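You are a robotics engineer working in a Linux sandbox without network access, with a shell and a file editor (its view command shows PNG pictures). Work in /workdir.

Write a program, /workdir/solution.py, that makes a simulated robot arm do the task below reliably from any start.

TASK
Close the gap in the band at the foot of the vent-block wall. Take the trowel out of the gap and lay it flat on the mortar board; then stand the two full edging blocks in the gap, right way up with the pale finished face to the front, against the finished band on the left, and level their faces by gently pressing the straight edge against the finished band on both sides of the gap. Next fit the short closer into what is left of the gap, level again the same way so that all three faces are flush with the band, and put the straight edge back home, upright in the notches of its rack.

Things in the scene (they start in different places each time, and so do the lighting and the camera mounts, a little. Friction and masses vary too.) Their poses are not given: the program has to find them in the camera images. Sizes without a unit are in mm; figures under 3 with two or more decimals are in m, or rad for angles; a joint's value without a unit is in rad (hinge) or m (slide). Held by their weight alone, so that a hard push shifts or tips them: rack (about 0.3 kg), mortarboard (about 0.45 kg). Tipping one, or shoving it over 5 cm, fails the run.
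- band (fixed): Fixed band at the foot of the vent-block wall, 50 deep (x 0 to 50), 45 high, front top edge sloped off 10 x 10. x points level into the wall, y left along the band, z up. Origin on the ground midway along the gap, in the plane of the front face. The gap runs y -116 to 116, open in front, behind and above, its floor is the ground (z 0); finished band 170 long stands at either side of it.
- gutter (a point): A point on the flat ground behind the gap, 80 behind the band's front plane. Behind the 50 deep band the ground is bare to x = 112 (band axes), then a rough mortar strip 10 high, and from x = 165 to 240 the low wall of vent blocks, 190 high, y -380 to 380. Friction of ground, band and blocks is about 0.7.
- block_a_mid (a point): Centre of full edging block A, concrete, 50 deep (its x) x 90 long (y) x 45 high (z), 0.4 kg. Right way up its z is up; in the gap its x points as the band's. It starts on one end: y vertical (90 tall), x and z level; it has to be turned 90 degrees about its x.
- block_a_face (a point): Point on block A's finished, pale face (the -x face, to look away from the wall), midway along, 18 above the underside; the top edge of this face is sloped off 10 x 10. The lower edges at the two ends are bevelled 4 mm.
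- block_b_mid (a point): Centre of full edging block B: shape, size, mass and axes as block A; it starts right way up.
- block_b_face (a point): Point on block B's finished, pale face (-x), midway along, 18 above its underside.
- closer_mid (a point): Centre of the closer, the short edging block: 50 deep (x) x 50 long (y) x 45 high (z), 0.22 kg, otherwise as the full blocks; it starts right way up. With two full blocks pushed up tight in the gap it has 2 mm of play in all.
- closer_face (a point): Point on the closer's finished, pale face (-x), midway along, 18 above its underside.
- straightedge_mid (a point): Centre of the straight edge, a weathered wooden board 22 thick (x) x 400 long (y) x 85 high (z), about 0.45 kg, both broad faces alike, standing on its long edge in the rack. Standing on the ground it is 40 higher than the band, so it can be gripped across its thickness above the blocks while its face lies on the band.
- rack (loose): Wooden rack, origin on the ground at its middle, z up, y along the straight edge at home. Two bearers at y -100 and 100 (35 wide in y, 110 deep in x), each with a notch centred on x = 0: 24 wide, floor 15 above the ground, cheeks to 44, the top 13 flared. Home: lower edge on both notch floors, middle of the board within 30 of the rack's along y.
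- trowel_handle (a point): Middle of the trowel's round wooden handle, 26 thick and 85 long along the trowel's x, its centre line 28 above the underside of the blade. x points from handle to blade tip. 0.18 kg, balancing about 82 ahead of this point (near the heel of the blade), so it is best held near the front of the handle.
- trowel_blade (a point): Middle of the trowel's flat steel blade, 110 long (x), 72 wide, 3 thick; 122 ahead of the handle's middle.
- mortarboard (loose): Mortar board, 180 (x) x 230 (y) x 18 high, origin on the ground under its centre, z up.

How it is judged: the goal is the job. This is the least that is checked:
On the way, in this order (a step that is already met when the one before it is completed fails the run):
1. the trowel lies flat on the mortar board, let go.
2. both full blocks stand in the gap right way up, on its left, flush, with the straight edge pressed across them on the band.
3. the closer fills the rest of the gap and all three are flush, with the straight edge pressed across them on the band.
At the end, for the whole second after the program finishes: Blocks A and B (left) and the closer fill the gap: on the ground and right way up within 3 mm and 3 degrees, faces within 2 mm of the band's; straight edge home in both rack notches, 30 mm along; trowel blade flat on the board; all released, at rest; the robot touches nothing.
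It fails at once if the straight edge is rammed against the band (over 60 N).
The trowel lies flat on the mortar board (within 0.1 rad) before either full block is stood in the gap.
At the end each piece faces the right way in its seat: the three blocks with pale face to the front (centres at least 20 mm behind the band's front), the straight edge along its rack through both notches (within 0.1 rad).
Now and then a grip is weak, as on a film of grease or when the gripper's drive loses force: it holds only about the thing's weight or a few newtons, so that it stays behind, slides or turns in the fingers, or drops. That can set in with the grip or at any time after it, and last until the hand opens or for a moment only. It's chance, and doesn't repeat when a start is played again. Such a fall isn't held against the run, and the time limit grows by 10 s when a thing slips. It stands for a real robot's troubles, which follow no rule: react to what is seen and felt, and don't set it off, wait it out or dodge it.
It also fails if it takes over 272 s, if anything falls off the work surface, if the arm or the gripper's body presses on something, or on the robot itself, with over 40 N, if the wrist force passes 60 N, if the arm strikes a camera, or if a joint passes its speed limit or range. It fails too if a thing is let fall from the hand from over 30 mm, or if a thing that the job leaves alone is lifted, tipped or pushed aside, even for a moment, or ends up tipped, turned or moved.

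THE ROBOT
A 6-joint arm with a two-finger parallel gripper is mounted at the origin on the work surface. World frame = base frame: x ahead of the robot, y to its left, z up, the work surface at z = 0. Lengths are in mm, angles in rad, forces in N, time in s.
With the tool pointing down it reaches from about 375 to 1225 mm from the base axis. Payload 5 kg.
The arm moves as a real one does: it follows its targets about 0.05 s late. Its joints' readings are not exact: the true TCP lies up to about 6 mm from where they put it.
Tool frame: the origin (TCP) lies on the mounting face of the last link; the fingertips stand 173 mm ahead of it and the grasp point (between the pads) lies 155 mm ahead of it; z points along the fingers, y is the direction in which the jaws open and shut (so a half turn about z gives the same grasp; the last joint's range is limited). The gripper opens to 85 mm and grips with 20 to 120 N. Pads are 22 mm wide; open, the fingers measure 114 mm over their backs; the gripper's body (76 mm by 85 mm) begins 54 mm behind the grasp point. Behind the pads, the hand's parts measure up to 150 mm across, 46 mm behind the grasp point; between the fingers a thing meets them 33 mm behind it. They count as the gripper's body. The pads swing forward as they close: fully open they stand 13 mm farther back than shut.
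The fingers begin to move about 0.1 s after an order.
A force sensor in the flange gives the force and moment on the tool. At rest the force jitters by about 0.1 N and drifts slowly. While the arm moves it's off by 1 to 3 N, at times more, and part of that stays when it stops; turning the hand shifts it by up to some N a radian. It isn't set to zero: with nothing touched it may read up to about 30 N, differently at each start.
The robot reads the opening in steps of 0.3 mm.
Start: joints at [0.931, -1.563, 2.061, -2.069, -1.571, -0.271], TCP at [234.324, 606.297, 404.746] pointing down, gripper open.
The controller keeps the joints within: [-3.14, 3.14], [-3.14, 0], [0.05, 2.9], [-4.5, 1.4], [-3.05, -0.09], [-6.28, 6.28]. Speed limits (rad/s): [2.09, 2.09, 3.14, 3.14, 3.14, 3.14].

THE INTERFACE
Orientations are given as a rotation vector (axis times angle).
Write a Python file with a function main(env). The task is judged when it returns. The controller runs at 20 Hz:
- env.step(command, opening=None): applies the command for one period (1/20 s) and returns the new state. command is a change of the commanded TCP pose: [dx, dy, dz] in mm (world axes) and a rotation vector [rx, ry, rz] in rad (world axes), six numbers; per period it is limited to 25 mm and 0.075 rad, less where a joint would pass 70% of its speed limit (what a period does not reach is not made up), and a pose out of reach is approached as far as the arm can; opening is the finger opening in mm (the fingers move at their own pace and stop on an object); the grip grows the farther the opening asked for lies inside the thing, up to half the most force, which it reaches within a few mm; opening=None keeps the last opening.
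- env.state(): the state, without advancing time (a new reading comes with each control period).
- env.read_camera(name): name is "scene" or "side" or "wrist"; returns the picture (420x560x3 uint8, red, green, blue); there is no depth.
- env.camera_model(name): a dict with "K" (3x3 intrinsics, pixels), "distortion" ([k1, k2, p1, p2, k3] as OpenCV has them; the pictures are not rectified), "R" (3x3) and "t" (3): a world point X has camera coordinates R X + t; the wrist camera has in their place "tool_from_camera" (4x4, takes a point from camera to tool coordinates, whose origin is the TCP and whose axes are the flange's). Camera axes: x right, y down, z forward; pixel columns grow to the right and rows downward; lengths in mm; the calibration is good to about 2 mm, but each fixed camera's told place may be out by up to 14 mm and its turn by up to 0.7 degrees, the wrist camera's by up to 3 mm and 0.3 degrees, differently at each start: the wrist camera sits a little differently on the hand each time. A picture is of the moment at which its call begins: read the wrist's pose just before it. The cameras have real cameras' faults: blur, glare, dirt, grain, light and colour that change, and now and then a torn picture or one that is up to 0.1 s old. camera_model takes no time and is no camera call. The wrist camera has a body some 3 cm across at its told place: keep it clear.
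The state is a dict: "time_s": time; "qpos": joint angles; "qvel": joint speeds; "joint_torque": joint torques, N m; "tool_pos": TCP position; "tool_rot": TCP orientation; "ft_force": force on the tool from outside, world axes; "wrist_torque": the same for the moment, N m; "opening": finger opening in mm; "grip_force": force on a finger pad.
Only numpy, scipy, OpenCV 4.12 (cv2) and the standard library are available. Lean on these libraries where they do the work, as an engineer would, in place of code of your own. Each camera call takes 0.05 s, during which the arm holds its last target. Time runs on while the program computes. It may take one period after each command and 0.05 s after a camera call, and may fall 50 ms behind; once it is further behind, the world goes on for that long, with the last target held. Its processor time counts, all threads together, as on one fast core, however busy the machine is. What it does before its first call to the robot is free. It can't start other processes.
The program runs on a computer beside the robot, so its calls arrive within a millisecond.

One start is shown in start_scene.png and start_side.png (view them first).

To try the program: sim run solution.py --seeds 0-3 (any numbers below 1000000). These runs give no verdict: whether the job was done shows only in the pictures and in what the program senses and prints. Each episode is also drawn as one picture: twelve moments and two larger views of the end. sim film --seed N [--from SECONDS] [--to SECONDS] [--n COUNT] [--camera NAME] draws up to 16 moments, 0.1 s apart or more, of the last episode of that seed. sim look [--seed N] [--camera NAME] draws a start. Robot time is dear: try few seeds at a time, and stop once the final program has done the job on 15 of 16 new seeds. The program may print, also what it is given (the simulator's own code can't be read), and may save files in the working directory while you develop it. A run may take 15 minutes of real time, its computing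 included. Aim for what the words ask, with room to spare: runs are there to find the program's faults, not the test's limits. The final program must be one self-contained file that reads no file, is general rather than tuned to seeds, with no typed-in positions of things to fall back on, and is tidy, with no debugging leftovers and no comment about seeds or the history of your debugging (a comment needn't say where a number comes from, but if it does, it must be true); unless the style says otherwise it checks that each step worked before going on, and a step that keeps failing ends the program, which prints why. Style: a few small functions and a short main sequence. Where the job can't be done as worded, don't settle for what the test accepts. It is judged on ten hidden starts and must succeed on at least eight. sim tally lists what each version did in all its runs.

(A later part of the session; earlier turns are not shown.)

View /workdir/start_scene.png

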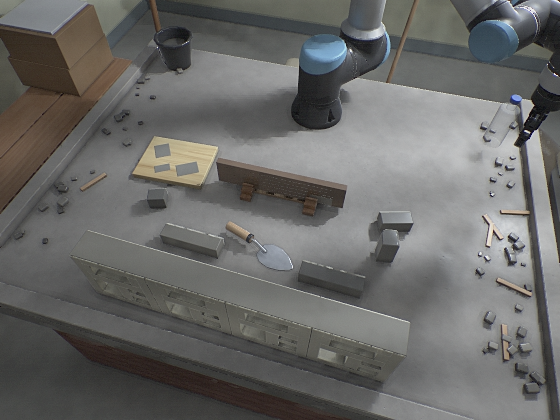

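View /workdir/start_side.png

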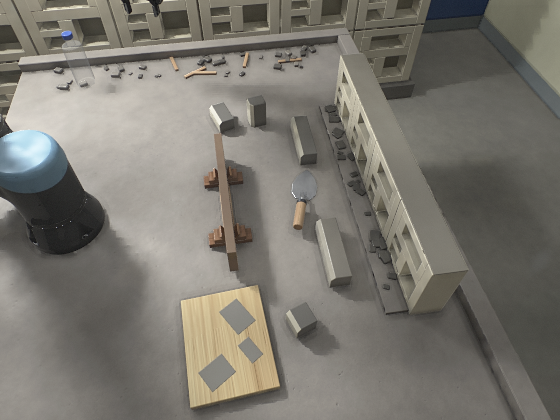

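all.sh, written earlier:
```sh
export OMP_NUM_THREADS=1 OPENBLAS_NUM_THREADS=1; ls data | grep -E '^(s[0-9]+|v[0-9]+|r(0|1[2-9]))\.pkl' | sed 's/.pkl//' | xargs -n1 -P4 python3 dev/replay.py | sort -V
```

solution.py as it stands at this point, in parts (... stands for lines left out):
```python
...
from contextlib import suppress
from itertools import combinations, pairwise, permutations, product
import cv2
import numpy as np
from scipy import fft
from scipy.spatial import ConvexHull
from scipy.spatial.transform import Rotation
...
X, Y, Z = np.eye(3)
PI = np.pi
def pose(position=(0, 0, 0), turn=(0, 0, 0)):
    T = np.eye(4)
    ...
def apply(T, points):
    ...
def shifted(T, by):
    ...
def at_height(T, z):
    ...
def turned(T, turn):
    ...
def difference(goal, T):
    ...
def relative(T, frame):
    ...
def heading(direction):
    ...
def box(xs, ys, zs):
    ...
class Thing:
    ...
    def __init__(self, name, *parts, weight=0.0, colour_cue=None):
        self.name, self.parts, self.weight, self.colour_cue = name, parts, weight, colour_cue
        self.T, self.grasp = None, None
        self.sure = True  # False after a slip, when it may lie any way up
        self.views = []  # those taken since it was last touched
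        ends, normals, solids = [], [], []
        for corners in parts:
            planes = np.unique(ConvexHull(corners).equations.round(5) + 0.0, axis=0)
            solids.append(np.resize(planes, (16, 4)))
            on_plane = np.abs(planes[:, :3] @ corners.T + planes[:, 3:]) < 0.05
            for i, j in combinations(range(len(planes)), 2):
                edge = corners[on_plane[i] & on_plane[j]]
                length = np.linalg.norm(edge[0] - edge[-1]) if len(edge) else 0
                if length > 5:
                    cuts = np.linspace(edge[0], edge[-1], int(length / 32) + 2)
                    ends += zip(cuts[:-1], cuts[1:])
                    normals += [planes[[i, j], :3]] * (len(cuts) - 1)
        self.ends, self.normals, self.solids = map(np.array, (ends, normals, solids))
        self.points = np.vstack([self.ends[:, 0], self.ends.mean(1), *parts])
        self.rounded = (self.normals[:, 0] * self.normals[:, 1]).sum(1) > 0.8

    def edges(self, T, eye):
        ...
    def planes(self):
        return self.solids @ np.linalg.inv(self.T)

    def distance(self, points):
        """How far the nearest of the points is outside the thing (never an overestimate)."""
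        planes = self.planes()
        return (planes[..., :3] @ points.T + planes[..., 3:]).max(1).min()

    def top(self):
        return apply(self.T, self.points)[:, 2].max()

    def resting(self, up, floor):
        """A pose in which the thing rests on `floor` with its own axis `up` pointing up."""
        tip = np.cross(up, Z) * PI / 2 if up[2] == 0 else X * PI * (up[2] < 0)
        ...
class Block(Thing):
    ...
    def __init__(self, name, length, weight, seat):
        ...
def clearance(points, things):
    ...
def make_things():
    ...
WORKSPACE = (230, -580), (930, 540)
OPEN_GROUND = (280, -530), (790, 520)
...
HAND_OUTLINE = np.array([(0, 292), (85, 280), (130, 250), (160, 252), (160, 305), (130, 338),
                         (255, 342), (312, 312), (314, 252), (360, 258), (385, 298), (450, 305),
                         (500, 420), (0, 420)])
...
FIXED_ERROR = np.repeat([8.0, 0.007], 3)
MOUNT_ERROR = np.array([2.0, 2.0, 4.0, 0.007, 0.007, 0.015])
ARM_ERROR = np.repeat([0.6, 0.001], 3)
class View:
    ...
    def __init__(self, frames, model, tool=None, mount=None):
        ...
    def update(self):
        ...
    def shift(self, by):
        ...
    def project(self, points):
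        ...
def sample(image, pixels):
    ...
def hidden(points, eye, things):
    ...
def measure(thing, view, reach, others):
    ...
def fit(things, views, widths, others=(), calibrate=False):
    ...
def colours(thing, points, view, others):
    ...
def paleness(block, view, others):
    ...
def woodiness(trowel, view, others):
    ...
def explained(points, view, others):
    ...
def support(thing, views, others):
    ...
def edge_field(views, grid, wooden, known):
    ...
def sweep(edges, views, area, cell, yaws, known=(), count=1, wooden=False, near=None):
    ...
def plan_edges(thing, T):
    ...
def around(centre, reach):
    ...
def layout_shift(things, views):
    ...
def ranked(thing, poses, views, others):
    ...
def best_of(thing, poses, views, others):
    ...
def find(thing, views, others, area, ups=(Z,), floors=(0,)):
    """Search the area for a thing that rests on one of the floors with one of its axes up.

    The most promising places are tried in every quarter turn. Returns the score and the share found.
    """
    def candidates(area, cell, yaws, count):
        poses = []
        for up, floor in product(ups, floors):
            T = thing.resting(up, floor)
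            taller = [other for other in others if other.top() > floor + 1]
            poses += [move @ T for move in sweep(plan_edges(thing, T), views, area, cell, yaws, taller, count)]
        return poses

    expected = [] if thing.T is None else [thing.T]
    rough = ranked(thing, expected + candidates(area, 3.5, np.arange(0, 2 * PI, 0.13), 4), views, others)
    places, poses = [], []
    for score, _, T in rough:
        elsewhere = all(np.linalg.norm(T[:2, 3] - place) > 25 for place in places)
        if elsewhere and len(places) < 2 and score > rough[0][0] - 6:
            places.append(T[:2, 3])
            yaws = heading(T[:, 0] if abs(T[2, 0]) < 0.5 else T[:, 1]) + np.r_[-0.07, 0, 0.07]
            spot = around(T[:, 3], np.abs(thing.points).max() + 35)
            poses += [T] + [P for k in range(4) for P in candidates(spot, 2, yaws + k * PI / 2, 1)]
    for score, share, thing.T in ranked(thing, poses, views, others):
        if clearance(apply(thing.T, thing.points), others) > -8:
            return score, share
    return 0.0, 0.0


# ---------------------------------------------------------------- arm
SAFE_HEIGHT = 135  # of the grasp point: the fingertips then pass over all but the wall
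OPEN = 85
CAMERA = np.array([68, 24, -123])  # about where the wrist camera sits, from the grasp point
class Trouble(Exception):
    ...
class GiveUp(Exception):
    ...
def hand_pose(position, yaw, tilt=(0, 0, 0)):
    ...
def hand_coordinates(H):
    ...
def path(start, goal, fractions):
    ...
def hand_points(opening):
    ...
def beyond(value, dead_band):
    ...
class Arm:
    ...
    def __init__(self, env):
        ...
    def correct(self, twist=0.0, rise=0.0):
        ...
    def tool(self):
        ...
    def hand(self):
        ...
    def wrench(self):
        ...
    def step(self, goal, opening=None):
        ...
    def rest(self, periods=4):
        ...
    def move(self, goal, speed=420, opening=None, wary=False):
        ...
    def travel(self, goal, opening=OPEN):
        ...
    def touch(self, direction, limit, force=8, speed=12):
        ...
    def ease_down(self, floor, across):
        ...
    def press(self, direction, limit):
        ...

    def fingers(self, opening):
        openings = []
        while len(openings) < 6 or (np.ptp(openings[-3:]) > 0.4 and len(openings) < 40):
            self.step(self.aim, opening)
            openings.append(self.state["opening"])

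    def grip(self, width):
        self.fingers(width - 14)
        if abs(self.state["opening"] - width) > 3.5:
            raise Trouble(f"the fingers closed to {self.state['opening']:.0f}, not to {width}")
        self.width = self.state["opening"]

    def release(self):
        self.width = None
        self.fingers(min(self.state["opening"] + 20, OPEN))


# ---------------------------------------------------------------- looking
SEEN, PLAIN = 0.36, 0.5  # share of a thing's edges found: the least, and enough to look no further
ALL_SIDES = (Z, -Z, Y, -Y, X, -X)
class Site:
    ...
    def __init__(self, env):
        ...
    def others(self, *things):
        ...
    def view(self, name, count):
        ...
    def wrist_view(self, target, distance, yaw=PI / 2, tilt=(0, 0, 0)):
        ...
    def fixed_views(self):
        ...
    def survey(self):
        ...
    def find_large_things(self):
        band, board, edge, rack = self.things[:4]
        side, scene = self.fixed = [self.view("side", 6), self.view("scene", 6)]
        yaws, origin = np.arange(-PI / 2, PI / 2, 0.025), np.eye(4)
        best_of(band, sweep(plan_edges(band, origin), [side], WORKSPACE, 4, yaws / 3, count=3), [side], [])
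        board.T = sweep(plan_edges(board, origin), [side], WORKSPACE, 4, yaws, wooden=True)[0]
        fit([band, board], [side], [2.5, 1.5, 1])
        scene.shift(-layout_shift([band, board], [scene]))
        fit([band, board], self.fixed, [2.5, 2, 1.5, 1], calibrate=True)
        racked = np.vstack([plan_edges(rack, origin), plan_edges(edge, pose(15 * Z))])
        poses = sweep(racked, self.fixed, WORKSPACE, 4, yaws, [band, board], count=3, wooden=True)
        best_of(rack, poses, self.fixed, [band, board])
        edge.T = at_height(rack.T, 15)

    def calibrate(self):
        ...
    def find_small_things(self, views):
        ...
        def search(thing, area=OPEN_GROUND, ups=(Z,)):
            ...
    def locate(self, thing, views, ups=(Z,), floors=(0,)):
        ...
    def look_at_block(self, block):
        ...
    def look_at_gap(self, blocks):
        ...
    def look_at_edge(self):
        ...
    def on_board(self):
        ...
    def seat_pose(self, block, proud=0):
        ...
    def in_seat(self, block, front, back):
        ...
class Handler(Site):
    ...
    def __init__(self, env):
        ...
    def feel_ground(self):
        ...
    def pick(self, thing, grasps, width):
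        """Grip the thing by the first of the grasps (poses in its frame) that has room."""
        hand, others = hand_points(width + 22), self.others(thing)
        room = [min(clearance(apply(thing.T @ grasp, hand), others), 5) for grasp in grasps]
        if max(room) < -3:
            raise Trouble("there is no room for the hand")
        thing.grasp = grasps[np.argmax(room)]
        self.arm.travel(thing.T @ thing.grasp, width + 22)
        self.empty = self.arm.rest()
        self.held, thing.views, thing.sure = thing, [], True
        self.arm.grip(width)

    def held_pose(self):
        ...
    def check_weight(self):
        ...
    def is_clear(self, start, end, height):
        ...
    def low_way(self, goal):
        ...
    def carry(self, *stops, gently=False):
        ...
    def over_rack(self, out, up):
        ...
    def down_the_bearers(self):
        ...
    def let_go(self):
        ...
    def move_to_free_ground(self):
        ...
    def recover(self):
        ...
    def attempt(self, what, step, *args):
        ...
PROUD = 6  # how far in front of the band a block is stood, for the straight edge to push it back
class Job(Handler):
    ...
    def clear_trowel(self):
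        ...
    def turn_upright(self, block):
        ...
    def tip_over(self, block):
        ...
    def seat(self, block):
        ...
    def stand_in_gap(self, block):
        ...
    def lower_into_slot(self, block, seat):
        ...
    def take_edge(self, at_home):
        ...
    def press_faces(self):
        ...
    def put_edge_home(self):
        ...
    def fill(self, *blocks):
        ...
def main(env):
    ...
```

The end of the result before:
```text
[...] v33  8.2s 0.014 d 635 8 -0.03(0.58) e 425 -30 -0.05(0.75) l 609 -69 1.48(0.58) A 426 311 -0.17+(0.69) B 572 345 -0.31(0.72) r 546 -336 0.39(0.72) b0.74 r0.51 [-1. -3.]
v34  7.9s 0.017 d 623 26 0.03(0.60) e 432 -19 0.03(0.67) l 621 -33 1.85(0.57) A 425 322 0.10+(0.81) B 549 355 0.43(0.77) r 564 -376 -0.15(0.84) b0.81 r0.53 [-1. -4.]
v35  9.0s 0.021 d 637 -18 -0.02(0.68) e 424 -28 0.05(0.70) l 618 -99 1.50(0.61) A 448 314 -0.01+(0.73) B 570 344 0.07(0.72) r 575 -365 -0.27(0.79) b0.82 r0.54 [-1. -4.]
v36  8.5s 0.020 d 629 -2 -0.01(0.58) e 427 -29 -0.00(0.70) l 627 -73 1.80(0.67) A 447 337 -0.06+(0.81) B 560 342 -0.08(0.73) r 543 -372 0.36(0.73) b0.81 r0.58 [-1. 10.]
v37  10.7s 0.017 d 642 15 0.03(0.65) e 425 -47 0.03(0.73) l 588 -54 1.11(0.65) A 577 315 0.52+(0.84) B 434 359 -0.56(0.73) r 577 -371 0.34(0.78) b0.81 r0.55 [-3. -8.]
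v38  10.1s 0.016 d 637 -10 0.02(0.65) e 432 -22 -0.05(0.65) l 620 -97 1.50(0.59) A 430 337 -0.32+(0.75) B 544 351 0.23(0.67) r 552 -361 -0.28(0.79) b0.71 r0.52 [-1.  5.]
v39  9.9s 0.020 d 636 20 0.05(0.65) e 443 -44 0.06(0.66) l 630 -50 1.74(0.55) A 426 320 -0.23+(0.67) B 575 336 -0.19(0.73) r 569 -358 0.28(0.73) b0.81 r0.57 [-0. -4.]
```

```bash
cd /workdir; python3 -c "
import cv2,numpy as np
cv2.imwrite('m0.png',np.vstack([cv2.imread(f'data/o_{s}.png') for s in ('v16','v31')]));cv2.imwrite('m1.png',np.vstack([cv2.imread(f'data/o_{s}.png') for s in ('r14','v24')]))"
```

View /workdir/m0.png

View /workdir/m1.png

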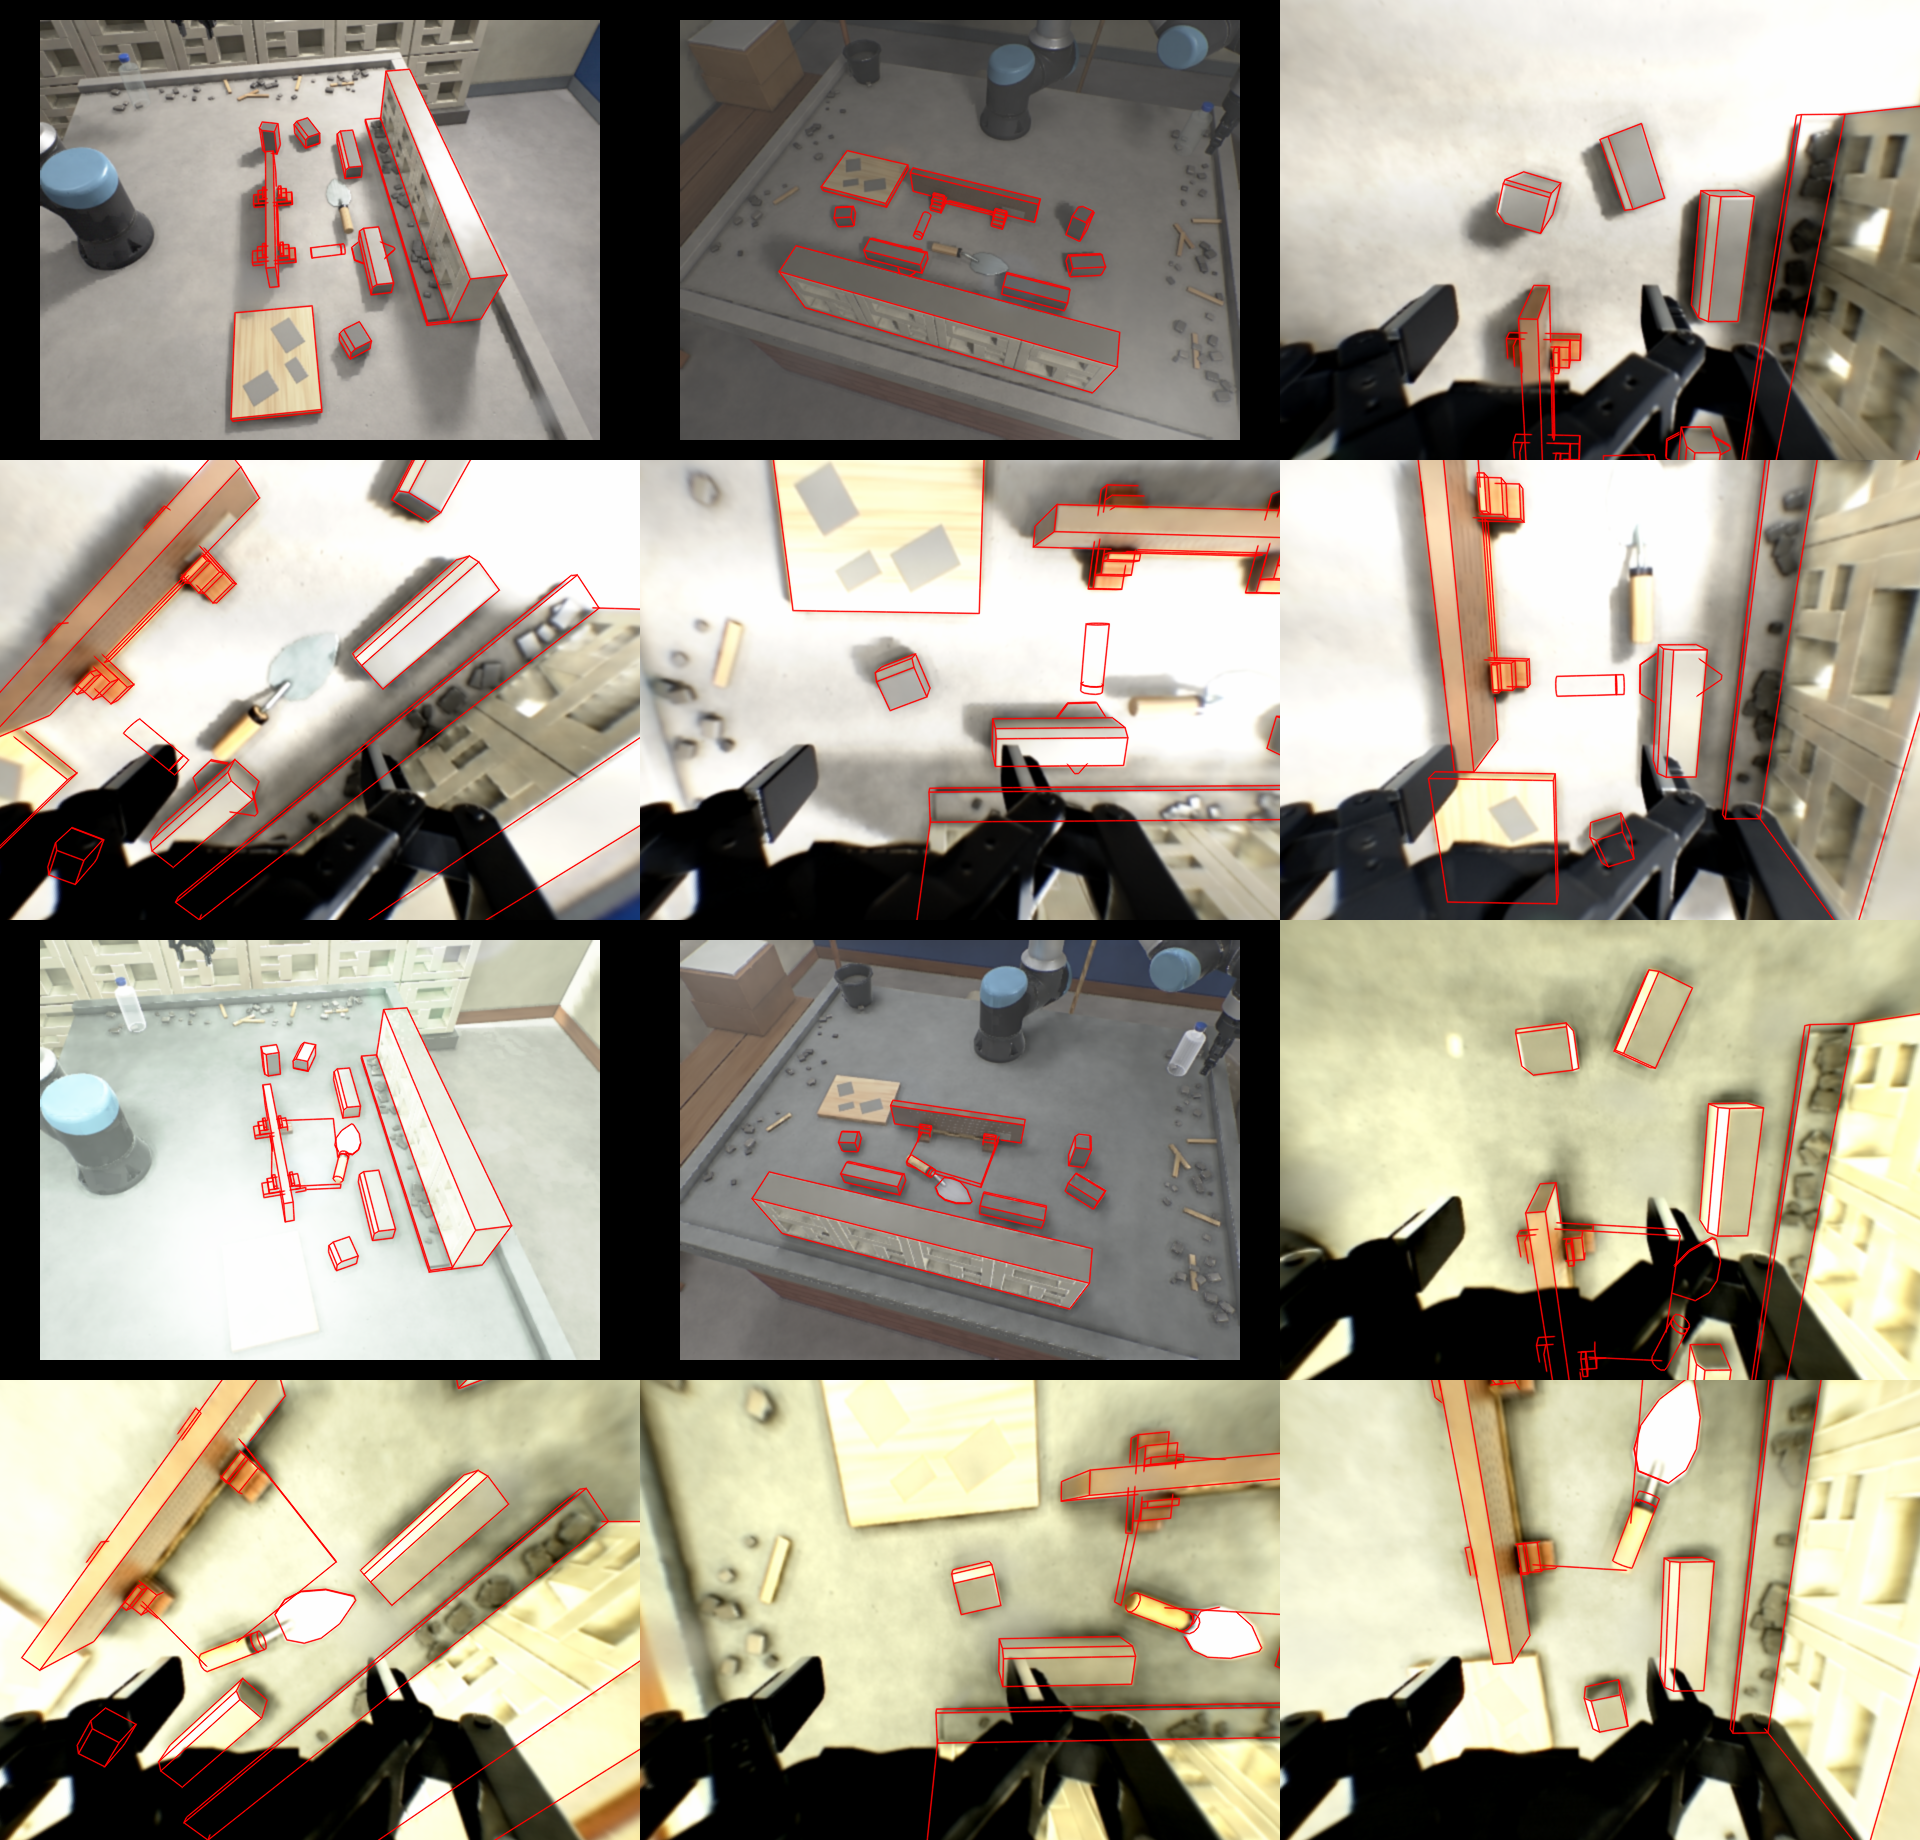

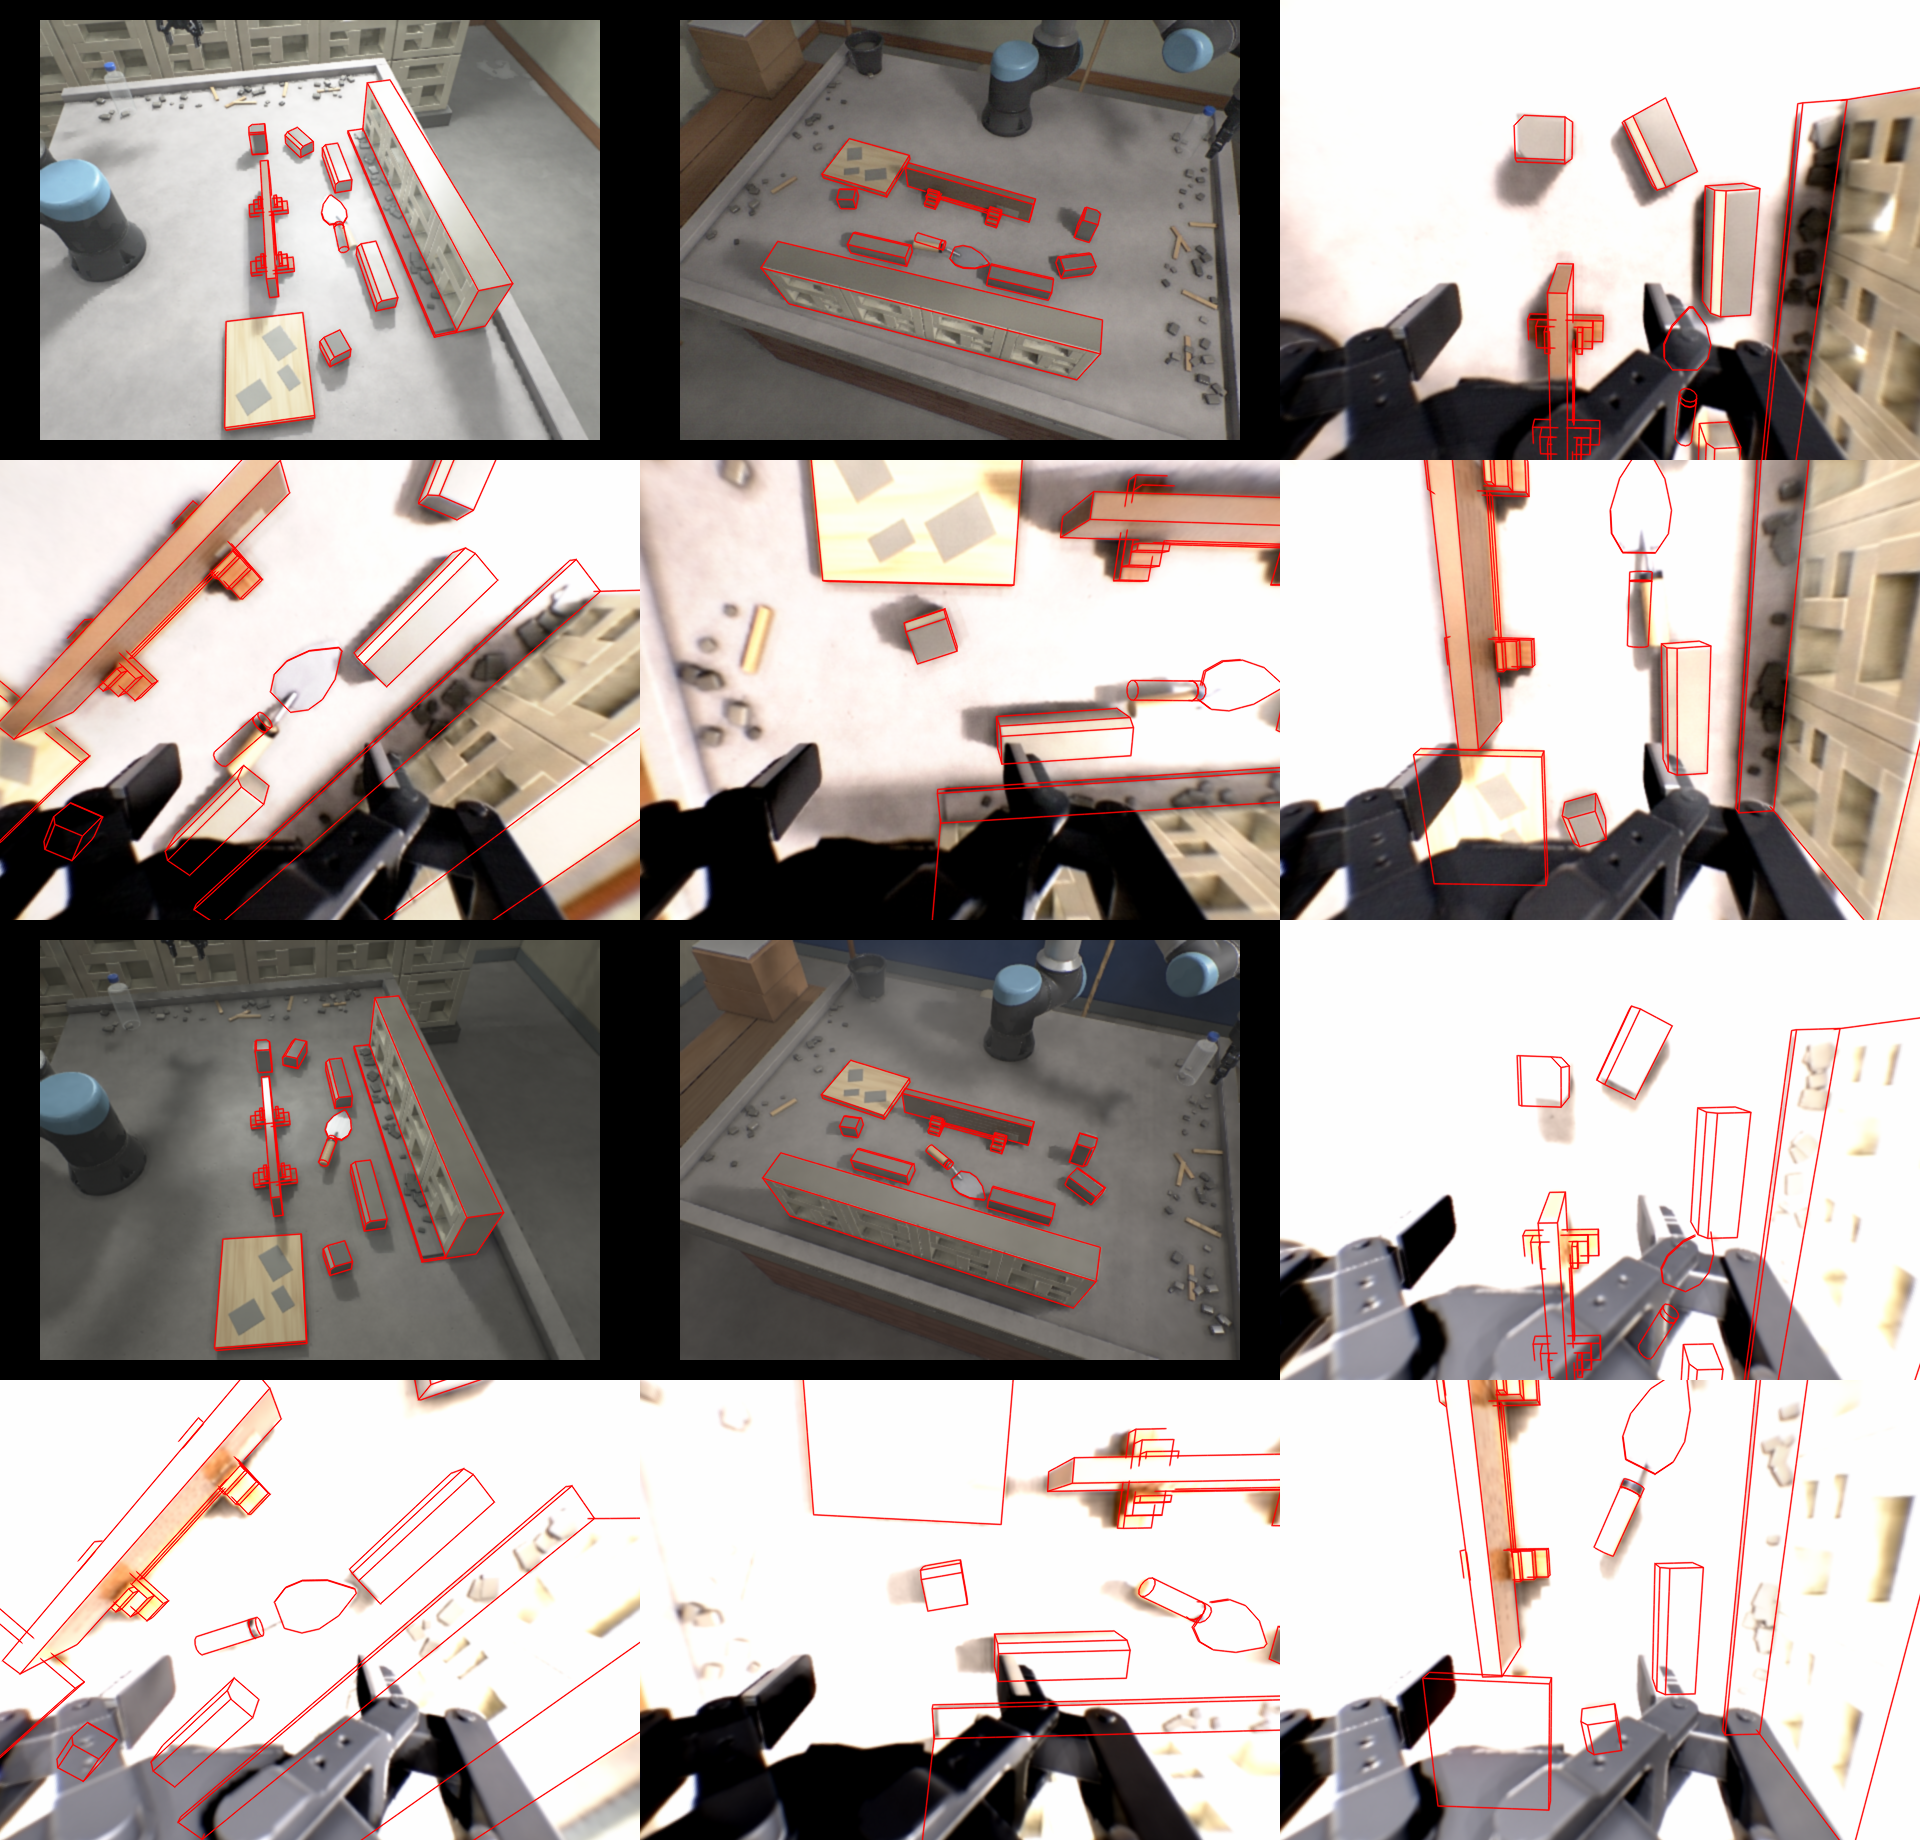

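```bash
cd /workdir; python3 - <<'E'
s=open('dev/a_vision.py').read()
def rep(a,b,new):
    global s
    i=s.index(a); j=s.index(b,i) if b else len(s); s=s[:i]+new+s[j:]
rep("    def candidates(",None,'''    def candidates(area, cell, yaws, count):
        poses = []
        for up, floor in product(ups, floors):
            T = thing.resting(up, floor)
            edges, taller = plan_edges(thing, T), [other for other in others if other.top() > floor + 1]
            for wooden in {False, thing.colour_cue is woodiness}:
                poses += [move @ T for move in sweep(edges, views, area, cell, yaws, taller, count, wooden)]
        return poses

    size = np.abs(thing.points).max()
    expected, step = [] if thing.T is None else [thing.T], min(7 / size, 0.13)
    rough = ranked(thing, expected + candidates(area, 3.5, np.arange(0, 2 * PI, step), 3), views, others)
    places, poses = [], []
    for score, _, T in rough:
        elsewhere = all(np.linalg.norm(T[:2, 3] - place) > 25 for place in places)
        if elsewhere and len(places) < 2 and score > rough[0][0] - 6:
            places.append(T[:2, 3])
            yaws = heading(T[:, 0] if abs(T[2, 0]) < 0.5 else T[:, 1]) + step * np.r_[-0.5, 0, 0.5]
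            spot = around(T[:, 3], size + 35)
            poses += [T] + [P for k in range(4) for P in candidates(spot, 2, yaws + k * PI / 2, 1)]
    for score, share, thing.T in ranked(thing, poses, views, others):
        if thing.agrees_with_touch() and clearance(apply(thing.T, thing.points), others) > -8:
            return score, share
    return 0.0, 0.0
''')
s=s.replace('''    def top(self):''','''    def agrees_with_touch(self):
        if self.felt is None:
            return True
        jaws, width = self.felt
        return abs(np.ptp(self.points[:, np.abs(jaws @ self.T[:3, :3]).argmax()]) - width) < 3

    def top(self):''').replace("        self.views = []  # those","        self.felt = None  # direction and width, if the fingers found it other than it looked\n        self.views = []  # those")
open('dev/a_vision.py','w').write(s)
s=open('dev/b_robot.py').read()
rep("        side, scene = self.fixed = ","        racked =",'''        views = self.fixed = [self.view("side", 6), self.view("scene", 6)]
        yaws, origin = np.arange(-PI / 2, PI / 2, 0.025), np.eye(4)
        # Each camera finds the band alone; the better view leads and the other is shifted to agree.
        found = [ranked(band, sweep(plan_edges(band, origin), [view], WORKSPACE, 4, yaws[::2] / 3, count=4),
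                        [view], [])[0] for view in views]
        lead = np.argmax([share for _, share, _ in found])
        band.T = found[lead][2]
        views[1 - lead].shift(-layout_shift([band], [views[1 - lead]]))
        fit([band], views, [2.5, 2, 1.5, 1], calibrate=True)
        poses = sweep(plan_edges(board, origin), views, WORKSPACE, 4, yaws[::2], [band], count=4, wooden=True)
        best_of(board, poses, views, [band])
        fit([band, board], views, [2.5, 2, 1.5, 1], calibrate=True)
''')
s=s.replace("sweep(racked, self.fixed,","sweep(racked, views,").replace("best_of(rack, poses, self.fixed,","best_of(rack, poses, views,")
s=s.replace('''        self.held, thing.views, thing.sure = thing, [], True
        self.arm.grip(width)
''','''        self.held, thing.views, thing.sure, thing.felt = thing, [], True, None
        felt = self.arm.grip(width)
        if abs(felt - width) > 3:
            if isinstance(thing, Block) and 42 < felt < 52:
                thing.felt = self.arm.aim[:3, 1], felt
            raise Trouble(f"the fingers closed to {felt:.0f}, not to {width:.0f}")
        self.arm.width = felt
''')
rep("    def grip(self","    def release",'''    def grip(self, width):
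        """Close firmly on a thing of this width; the width found."""
        self.fingers(width - 14)
        return self.state["opening"]

''')
open('dev/b_robot.py','w').write(s)
E
cat dev/a_vision.py dev/b_robot.py > solution.py; sh dev/all.sh | cut -c1-190
```

```text
r0   9.1s 0.021 d 640 -9 -0.05(0.69) e 432 -23 -0.05(0.72) l 630 -64 1.63(0.66) A 563 325 0.15+(0.82) B 420 339 0.58(0.76) r 567 -343 -0.13(0.81) b0.82 r0.59 [ 0. -8.]
r12  9.3s 0.016 d 630 31 -0.03(0.62) e 440 -21 0.01(0.63) l 577 -38 1.12(0.58) A 549 341 0.40+(0.81) B 438 371 0.46(0.82) r 553 -366 0.21(0.67) b0.78 r0.53 [ 1. -4.]
r13  10.2s 0.017 d 633 -22 0.03(0.63) e 434 -10 0.01(0.69) l 586 -74 1.18(0.55) A 552 340 -0.09+(0.84) B 436 350 0.52(0.84) r 580 -346 0.33(0.74) b0.81 r0.49 [-2. 10.]
r14  10.6s 0.017 d 646 -5 0.05(0.64) e 432 -20 -0.05(0.69) l 637 -75 1.72(0.58) A 431 343 -0.06-(0.64) B 562 333 0.47(0.76) r 543 -376 0.29(0.75) b0.78 r0.53 [-0.  6.]
r15  8.8s 0.018 d 642 23 -0.05(0.60) e 431 -4 0.05(0.76) l 603 -61 1.32(0.62) A 440 348 0.48+(0.76) B 566 356 0.11(0.73) r 547 -337 0.21(0.75) b0.82 r0.56 [-1. 10.]
s0   9.0s 0.021 d 641 -7 -0.05(0.70) e 431 -36 -0.05(0.68) l 630 -64 1.62(0.71) A 565 328 0.08+(0.79) B 421 343 0.62(0.65) r 567 -342 -0.10(0.79) b0.82 r0.56 [  0. -23.]
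s1   8.7s 0.020 d 637 30 0.06(0.65) e 434 -35 0.01(0.68) l 605 -46 1.48(0.62) A 584 335 0.49+(0.71) B 442 345 -0.26(0.69) r 542 -327 -0.44(0.74) b0.76 r0.57 [1. 7.]
s2   8.5s 0.014 d 631 -8 -0.04(0.62) e 428 -18 -0.03(0.68) l 576 -62 1.04(0.66) A 557 338 0.28+(0.68) B 430 352 0.24(0.90) r 540 -371 0.45(0.77) b0.81 r0.51 [-1.  5.]
s3   8.1s 0.019 d 626 -12 0.02(0.59) e 438 -36 0.01(0.70) l 572 -82 1.18(0.59) A 416 351 -0.17+(0.74) B 570 351 0.35(0.70) r 535 -341 -0.49(0.89) b0.85 r0.49 [-0.  2.]
s4   8.9s 0.021 d 648 4 -0.04(0.60) e 440 -20 0.01(0.70) l 600 -66 1.13(0.60) A 550 327 -0.39+(0.76) B 440 371 0.56(0.77) r 552 -364 0.17(0.85) b0.79 r0.53 [-0.  6.]
s5   9.9s 0.015 d 645 23 -0.02(0.65) e 424 -2 -0.02(0.80) l 582 -46 1.07(0.58) A 427 324 -0.44+(0.70) B 563 359 0.47(0.66) r 578 -375 -0.63(0.73) b0.67 r0.47 [-1. 11.]
s6   9.4s 0.019 d 638 -4 -0.01(0.58) e 435 -29 0.05(0.66) l 607 -70 1.33(0.66) A 438 315 0.00+(0.77) B 566 350 0.44(0.71) r 541 -353 -0.20(0.83) b0.74 r0.51 [-1. 10.]
s7   8.1s 0.022 d 640 28 -0.03(0.59) e 439 -28 -0.02(0.72) l 626 -20 1.72(0.66) A 417 319 -0.44+(0.76) B 541 348 0.51(0.82) r 566 -350 -0.31(0.83) b0.75 r0.51 [ 1. -1.]
s8   8.5s 0.015 d 632 33 0.04(0.60) e 424 -32 -0.02(0.60) l 606 -44 1.40(0.62) A 536 317 -0.23+(0.76) B 447 339 -0.13(0.78) r 564 -354 -0.34(0.78) b0.82 r0.52 [-0. -5.]
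s9   7.3s 0.017 d 646 -9 0.04(0.62) e 423 -21 -0.05(0.70) l 650 -62 1.88(0.64) A 580 342 0.50+(0.77) B 427 365 0.07(0.90) r 580 -370 0.14(0.67) b0.72 r0.50 [-1.  8.]
s10  9.7s 0.019 d 630 -3 0.05(0.62) e 432 -29 0.02(0.60) l 610 -76 1.49(0.58) A 437 333 -0.22+(0.77) B 569 335 0.47(0.73) r 556 -334 0.01(0.75) b0.79 r0.56 [-0. -4.]
s11  8.5s 0.016 d 624 -9 0.01(0.64) e 442 -9 0.00(0.72) l 589 -89 1.26(0.57) A 578 316 0.29+(0.74) B 436 358 -0.42(0.82) r 557 -337 0.31(0.83) b0.75 r0.54 [-1.  5.]
v16  8.3s 0.015 d 648 32 -0.01(0.62) e 422 -10 -0.04(0.71) l 619 -32 1.57(0.55) A 433 318 -0.31+(0.68) B 554 351 0.34(0.72) r 583 -373 0.34(0.67) b0.79 r0.52 [-0.  6.]
v17  7.9s 0.014 d 646 -17 -0.01(0.62) e 436 -32 0.02(0.72) l 619 -93 1.54(0.59) A 423 328 -0.06+(0.74) B 571 358 -0.36(0.78) r 552 -333 0.60(0.78) b0.79 r0.50 [-1. 11.]
v18  8.9s 0.014 d 635 17 -0.04(0.61) e 432 -32 0.04(0.64) l 617 -48 1.49(0.61) A 414 337 -0.50+(0.75) B 572 337 0.07(0.76) r 565 -349 0.49(0.73) b0.77 r0.47 [-1.  7.]
v19  8.3s 0.014 d 634 29 -0.05(0.63) e 428 -12 -0.00(0.76) l 603 -33 1.45(0.60) A 420 312 -0.01+(0.77) B 567 349 0.56(0.80) r 553 -344 -0.46(0.83) b0.79 r0.57 [-0.  4.]
v20  9.2s 0.018 d 629 19 0.01(0.60) e 436 -23 0.06(0.65) l 596 -36 1.44(0.57) A 551 338 -0.14+(0.69) B 449 340 0.14(0.88) r 550 -368 -0.40(0.80) b0.78 r0.48 [-1. -2.]
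v21  8.2s 0.018 d 628 12 -0.05(0.64) e 430 -15 0.02(0.72) l 596 -41 1.48(0.60) A 567 328 -0.16+(0.74) B 421 334 -0.54(0.77) r 543 -358 0.28(0.69) b0.80 r0.56 [0. 3.]
v22  8.6s 0.023 d 634 -13 0.02(0.61) e 423 -27 -0.05(0.63) l 627 -65 1.79(0.58) A 432 318 0.02+(0.79) B 564 346 0.03(0.78) r 574 -347 -0.11(0.86) b0.70 r0.47 [-1. -4.]
v23  10.1s 0.015 d 636 18 0.03(0.67) e 436 -21 -0.04(0.72) l 623 -34 1.79(0.72) A 438 323 0.43+(0.85) B 560 349 0.04(0.83) r 540 -372 -0.05(0.86) b0.81 r0.56 [-1. -3.]
v24  8.5s 0.019 d 632 -2 0.01(0.67) e 435 -27 -0.00(0.71) l 582 -65 1.14(0.65) A 435 329 -0.10+(0.79) B 540 356 -0.48(0.77) r 556 -357 0.10(0.69) b0.78 r0.56 [-1. -9.]
v25  8.8s 0.021 d 628 -26 -0.01(0.64) e 424 -29 0.06(0.77) l 608 -110 1.72(0.70) A 559 329 0.06+(0.74) B 431 339 -0.50(0.76) r 548 -357 0.27(0.64) b0.85 r0.47 [-1.  8.]
v26  8.9s 0.015 d 637 -12 0.03(0.59) e 434 -37 -0.01(0.68) l 597 -79 1.23(0.64) A 436 349 0.45+(0.72) B 573 338 -0.30(0.66) r 565 -363 -0.14(0.74) b0.77 r0.55 [-1.  0.]
v27  8.8s 0.018 d 636 -8 -0.05(0.62) e 439 -25 0.02(0.69) l 604 -73 1.26(0.60) A 455 317 0.48+(0.80) B 554 354 -0.04(0.82) r 537 -345 -0.12(0.80) b0.79 r0.53 [-1. -8.]
v28  8.5s 0.017 d 637 30 -0.04(0.61) e 440 -7 -0.05(0.65) l 600 -24 1.18(0.70) A 433 321 -0.00+(0.76) B 573 354 0.26(0.72) r 579 -366 0.32(0.76) b0.87 r0.43 [-0. 10.]
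v29  8.4s 0.022 d 625 4 -0.02(0.59) e 423 -27 0.02(0.59) l 583 -79 1.36(0.61) A 561 341 -0.26+(0.68) B 448 346 0.14(0.89) r 545 -363 0.07(0.64) b0.76 r0.48 [-1. 10.]
v30  9.1s 0.019 d 628 32 0.05(0.65) e 425 -6 0.06(0.71) l 602 -28 1.36(0.52) A 553 334 0.06+(0.77) B 438 341 0.56(0.72) r 557 -353 0.10(0.71) b0.80 r0.49 [-1.  9.]
v31  8.2s 0.014 d 647 -22 0.00(0.67) e 442 -39 0.06(0.68) l 606 -101 1.20(0.60) A 449 332 0.10+(0.83) B 563 364 -0.42(0.83) r 569 -342 0.22(0.74) b0.73 r0.51 [-1. -6.]
v32  8.0s 0.014 d 628 9 -0.01(0.61) e 440 -19 0.01(0.72) l 615 -41 1.62(0.51) A 568 339 -0.02+(0.83) B 439 368 -0.51(0.77) r 543 -359 0.07(0.76) b0.85 r0.55 [-1.  9.]
v33  8.1s 0.014 d 635 8 -0.03(0.58) e 425 -30 -0.05(0.75) l 609 -69 1.48(0.58) A 426 311 -0.17+(0.69) B 572 345 -0.31(0.72) r 546 -336 0.39(0.72) b0.74 r0.51 [-1. -3.]
v34  8.3s 0.017 d 623 26 0.03(0.60) e 432 -19 0.03(0.67) l 621 -33 1.85(0.57) A 425 322 0.10+(0.81) B 549 355 0.43(0.77) r 564 -376 -0.15(0.84) b0.81 r0.53 [-1. -4.]
v35  9.0s 0.021 d 636 -18 -0.02(0.68) e 424 -27 0.05(0.71) l 617 -103 1.48(0.66) A 569 313 1.66-(0.40) B 745 -117 -0.02(0.45) r 575 -365 -0.27(0.79) b0.83 r0.55 [-1. -3.]
v36  8.2s 0.020 d 629 -2 -0.01(0.58) e 427 -29 -0.01(0.70) l 627 -73 1.80(0.67) A 447 337 -0.06+(0.81) B 560 342 -0.08(0.73) r 543 -372 0.36(0.73) b0.81 r0.58 [-1. 10.]
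v37  7.9s 0.017 d 642 15 0.03(0.65) e 425 -47 0.03(0.73) l 588 -54 1.16(0.66) A 577 315 0.52+(0.84) B 434 359 -0.56(0.73) r 576 -372 0.34(0.78) b0.80 r0.55 [-3. -8.]
v38  8.1s 0.016 d 637 -10 0.02(0.65) e 432 -22 -0.05(0.65) l 619 -101 1.50(0.63) A 430 337 -0.31+(0.77) B 544 351 0.23(0.68) r 552 -361 -0.28(0.78) b0.71 r0.52 [-0.  5.]
v39  8.1s 0.020 d 636 20 0.05(0.65) e 443 -44 0.06(0.66) l 630 -50 1.74(0.55) A 426 320 -0.23+(0.67) B 575 336 -0.19(0.73) r 569 -358 0.28(0.73) b0.81 r0.57 [-0. -5.]
```

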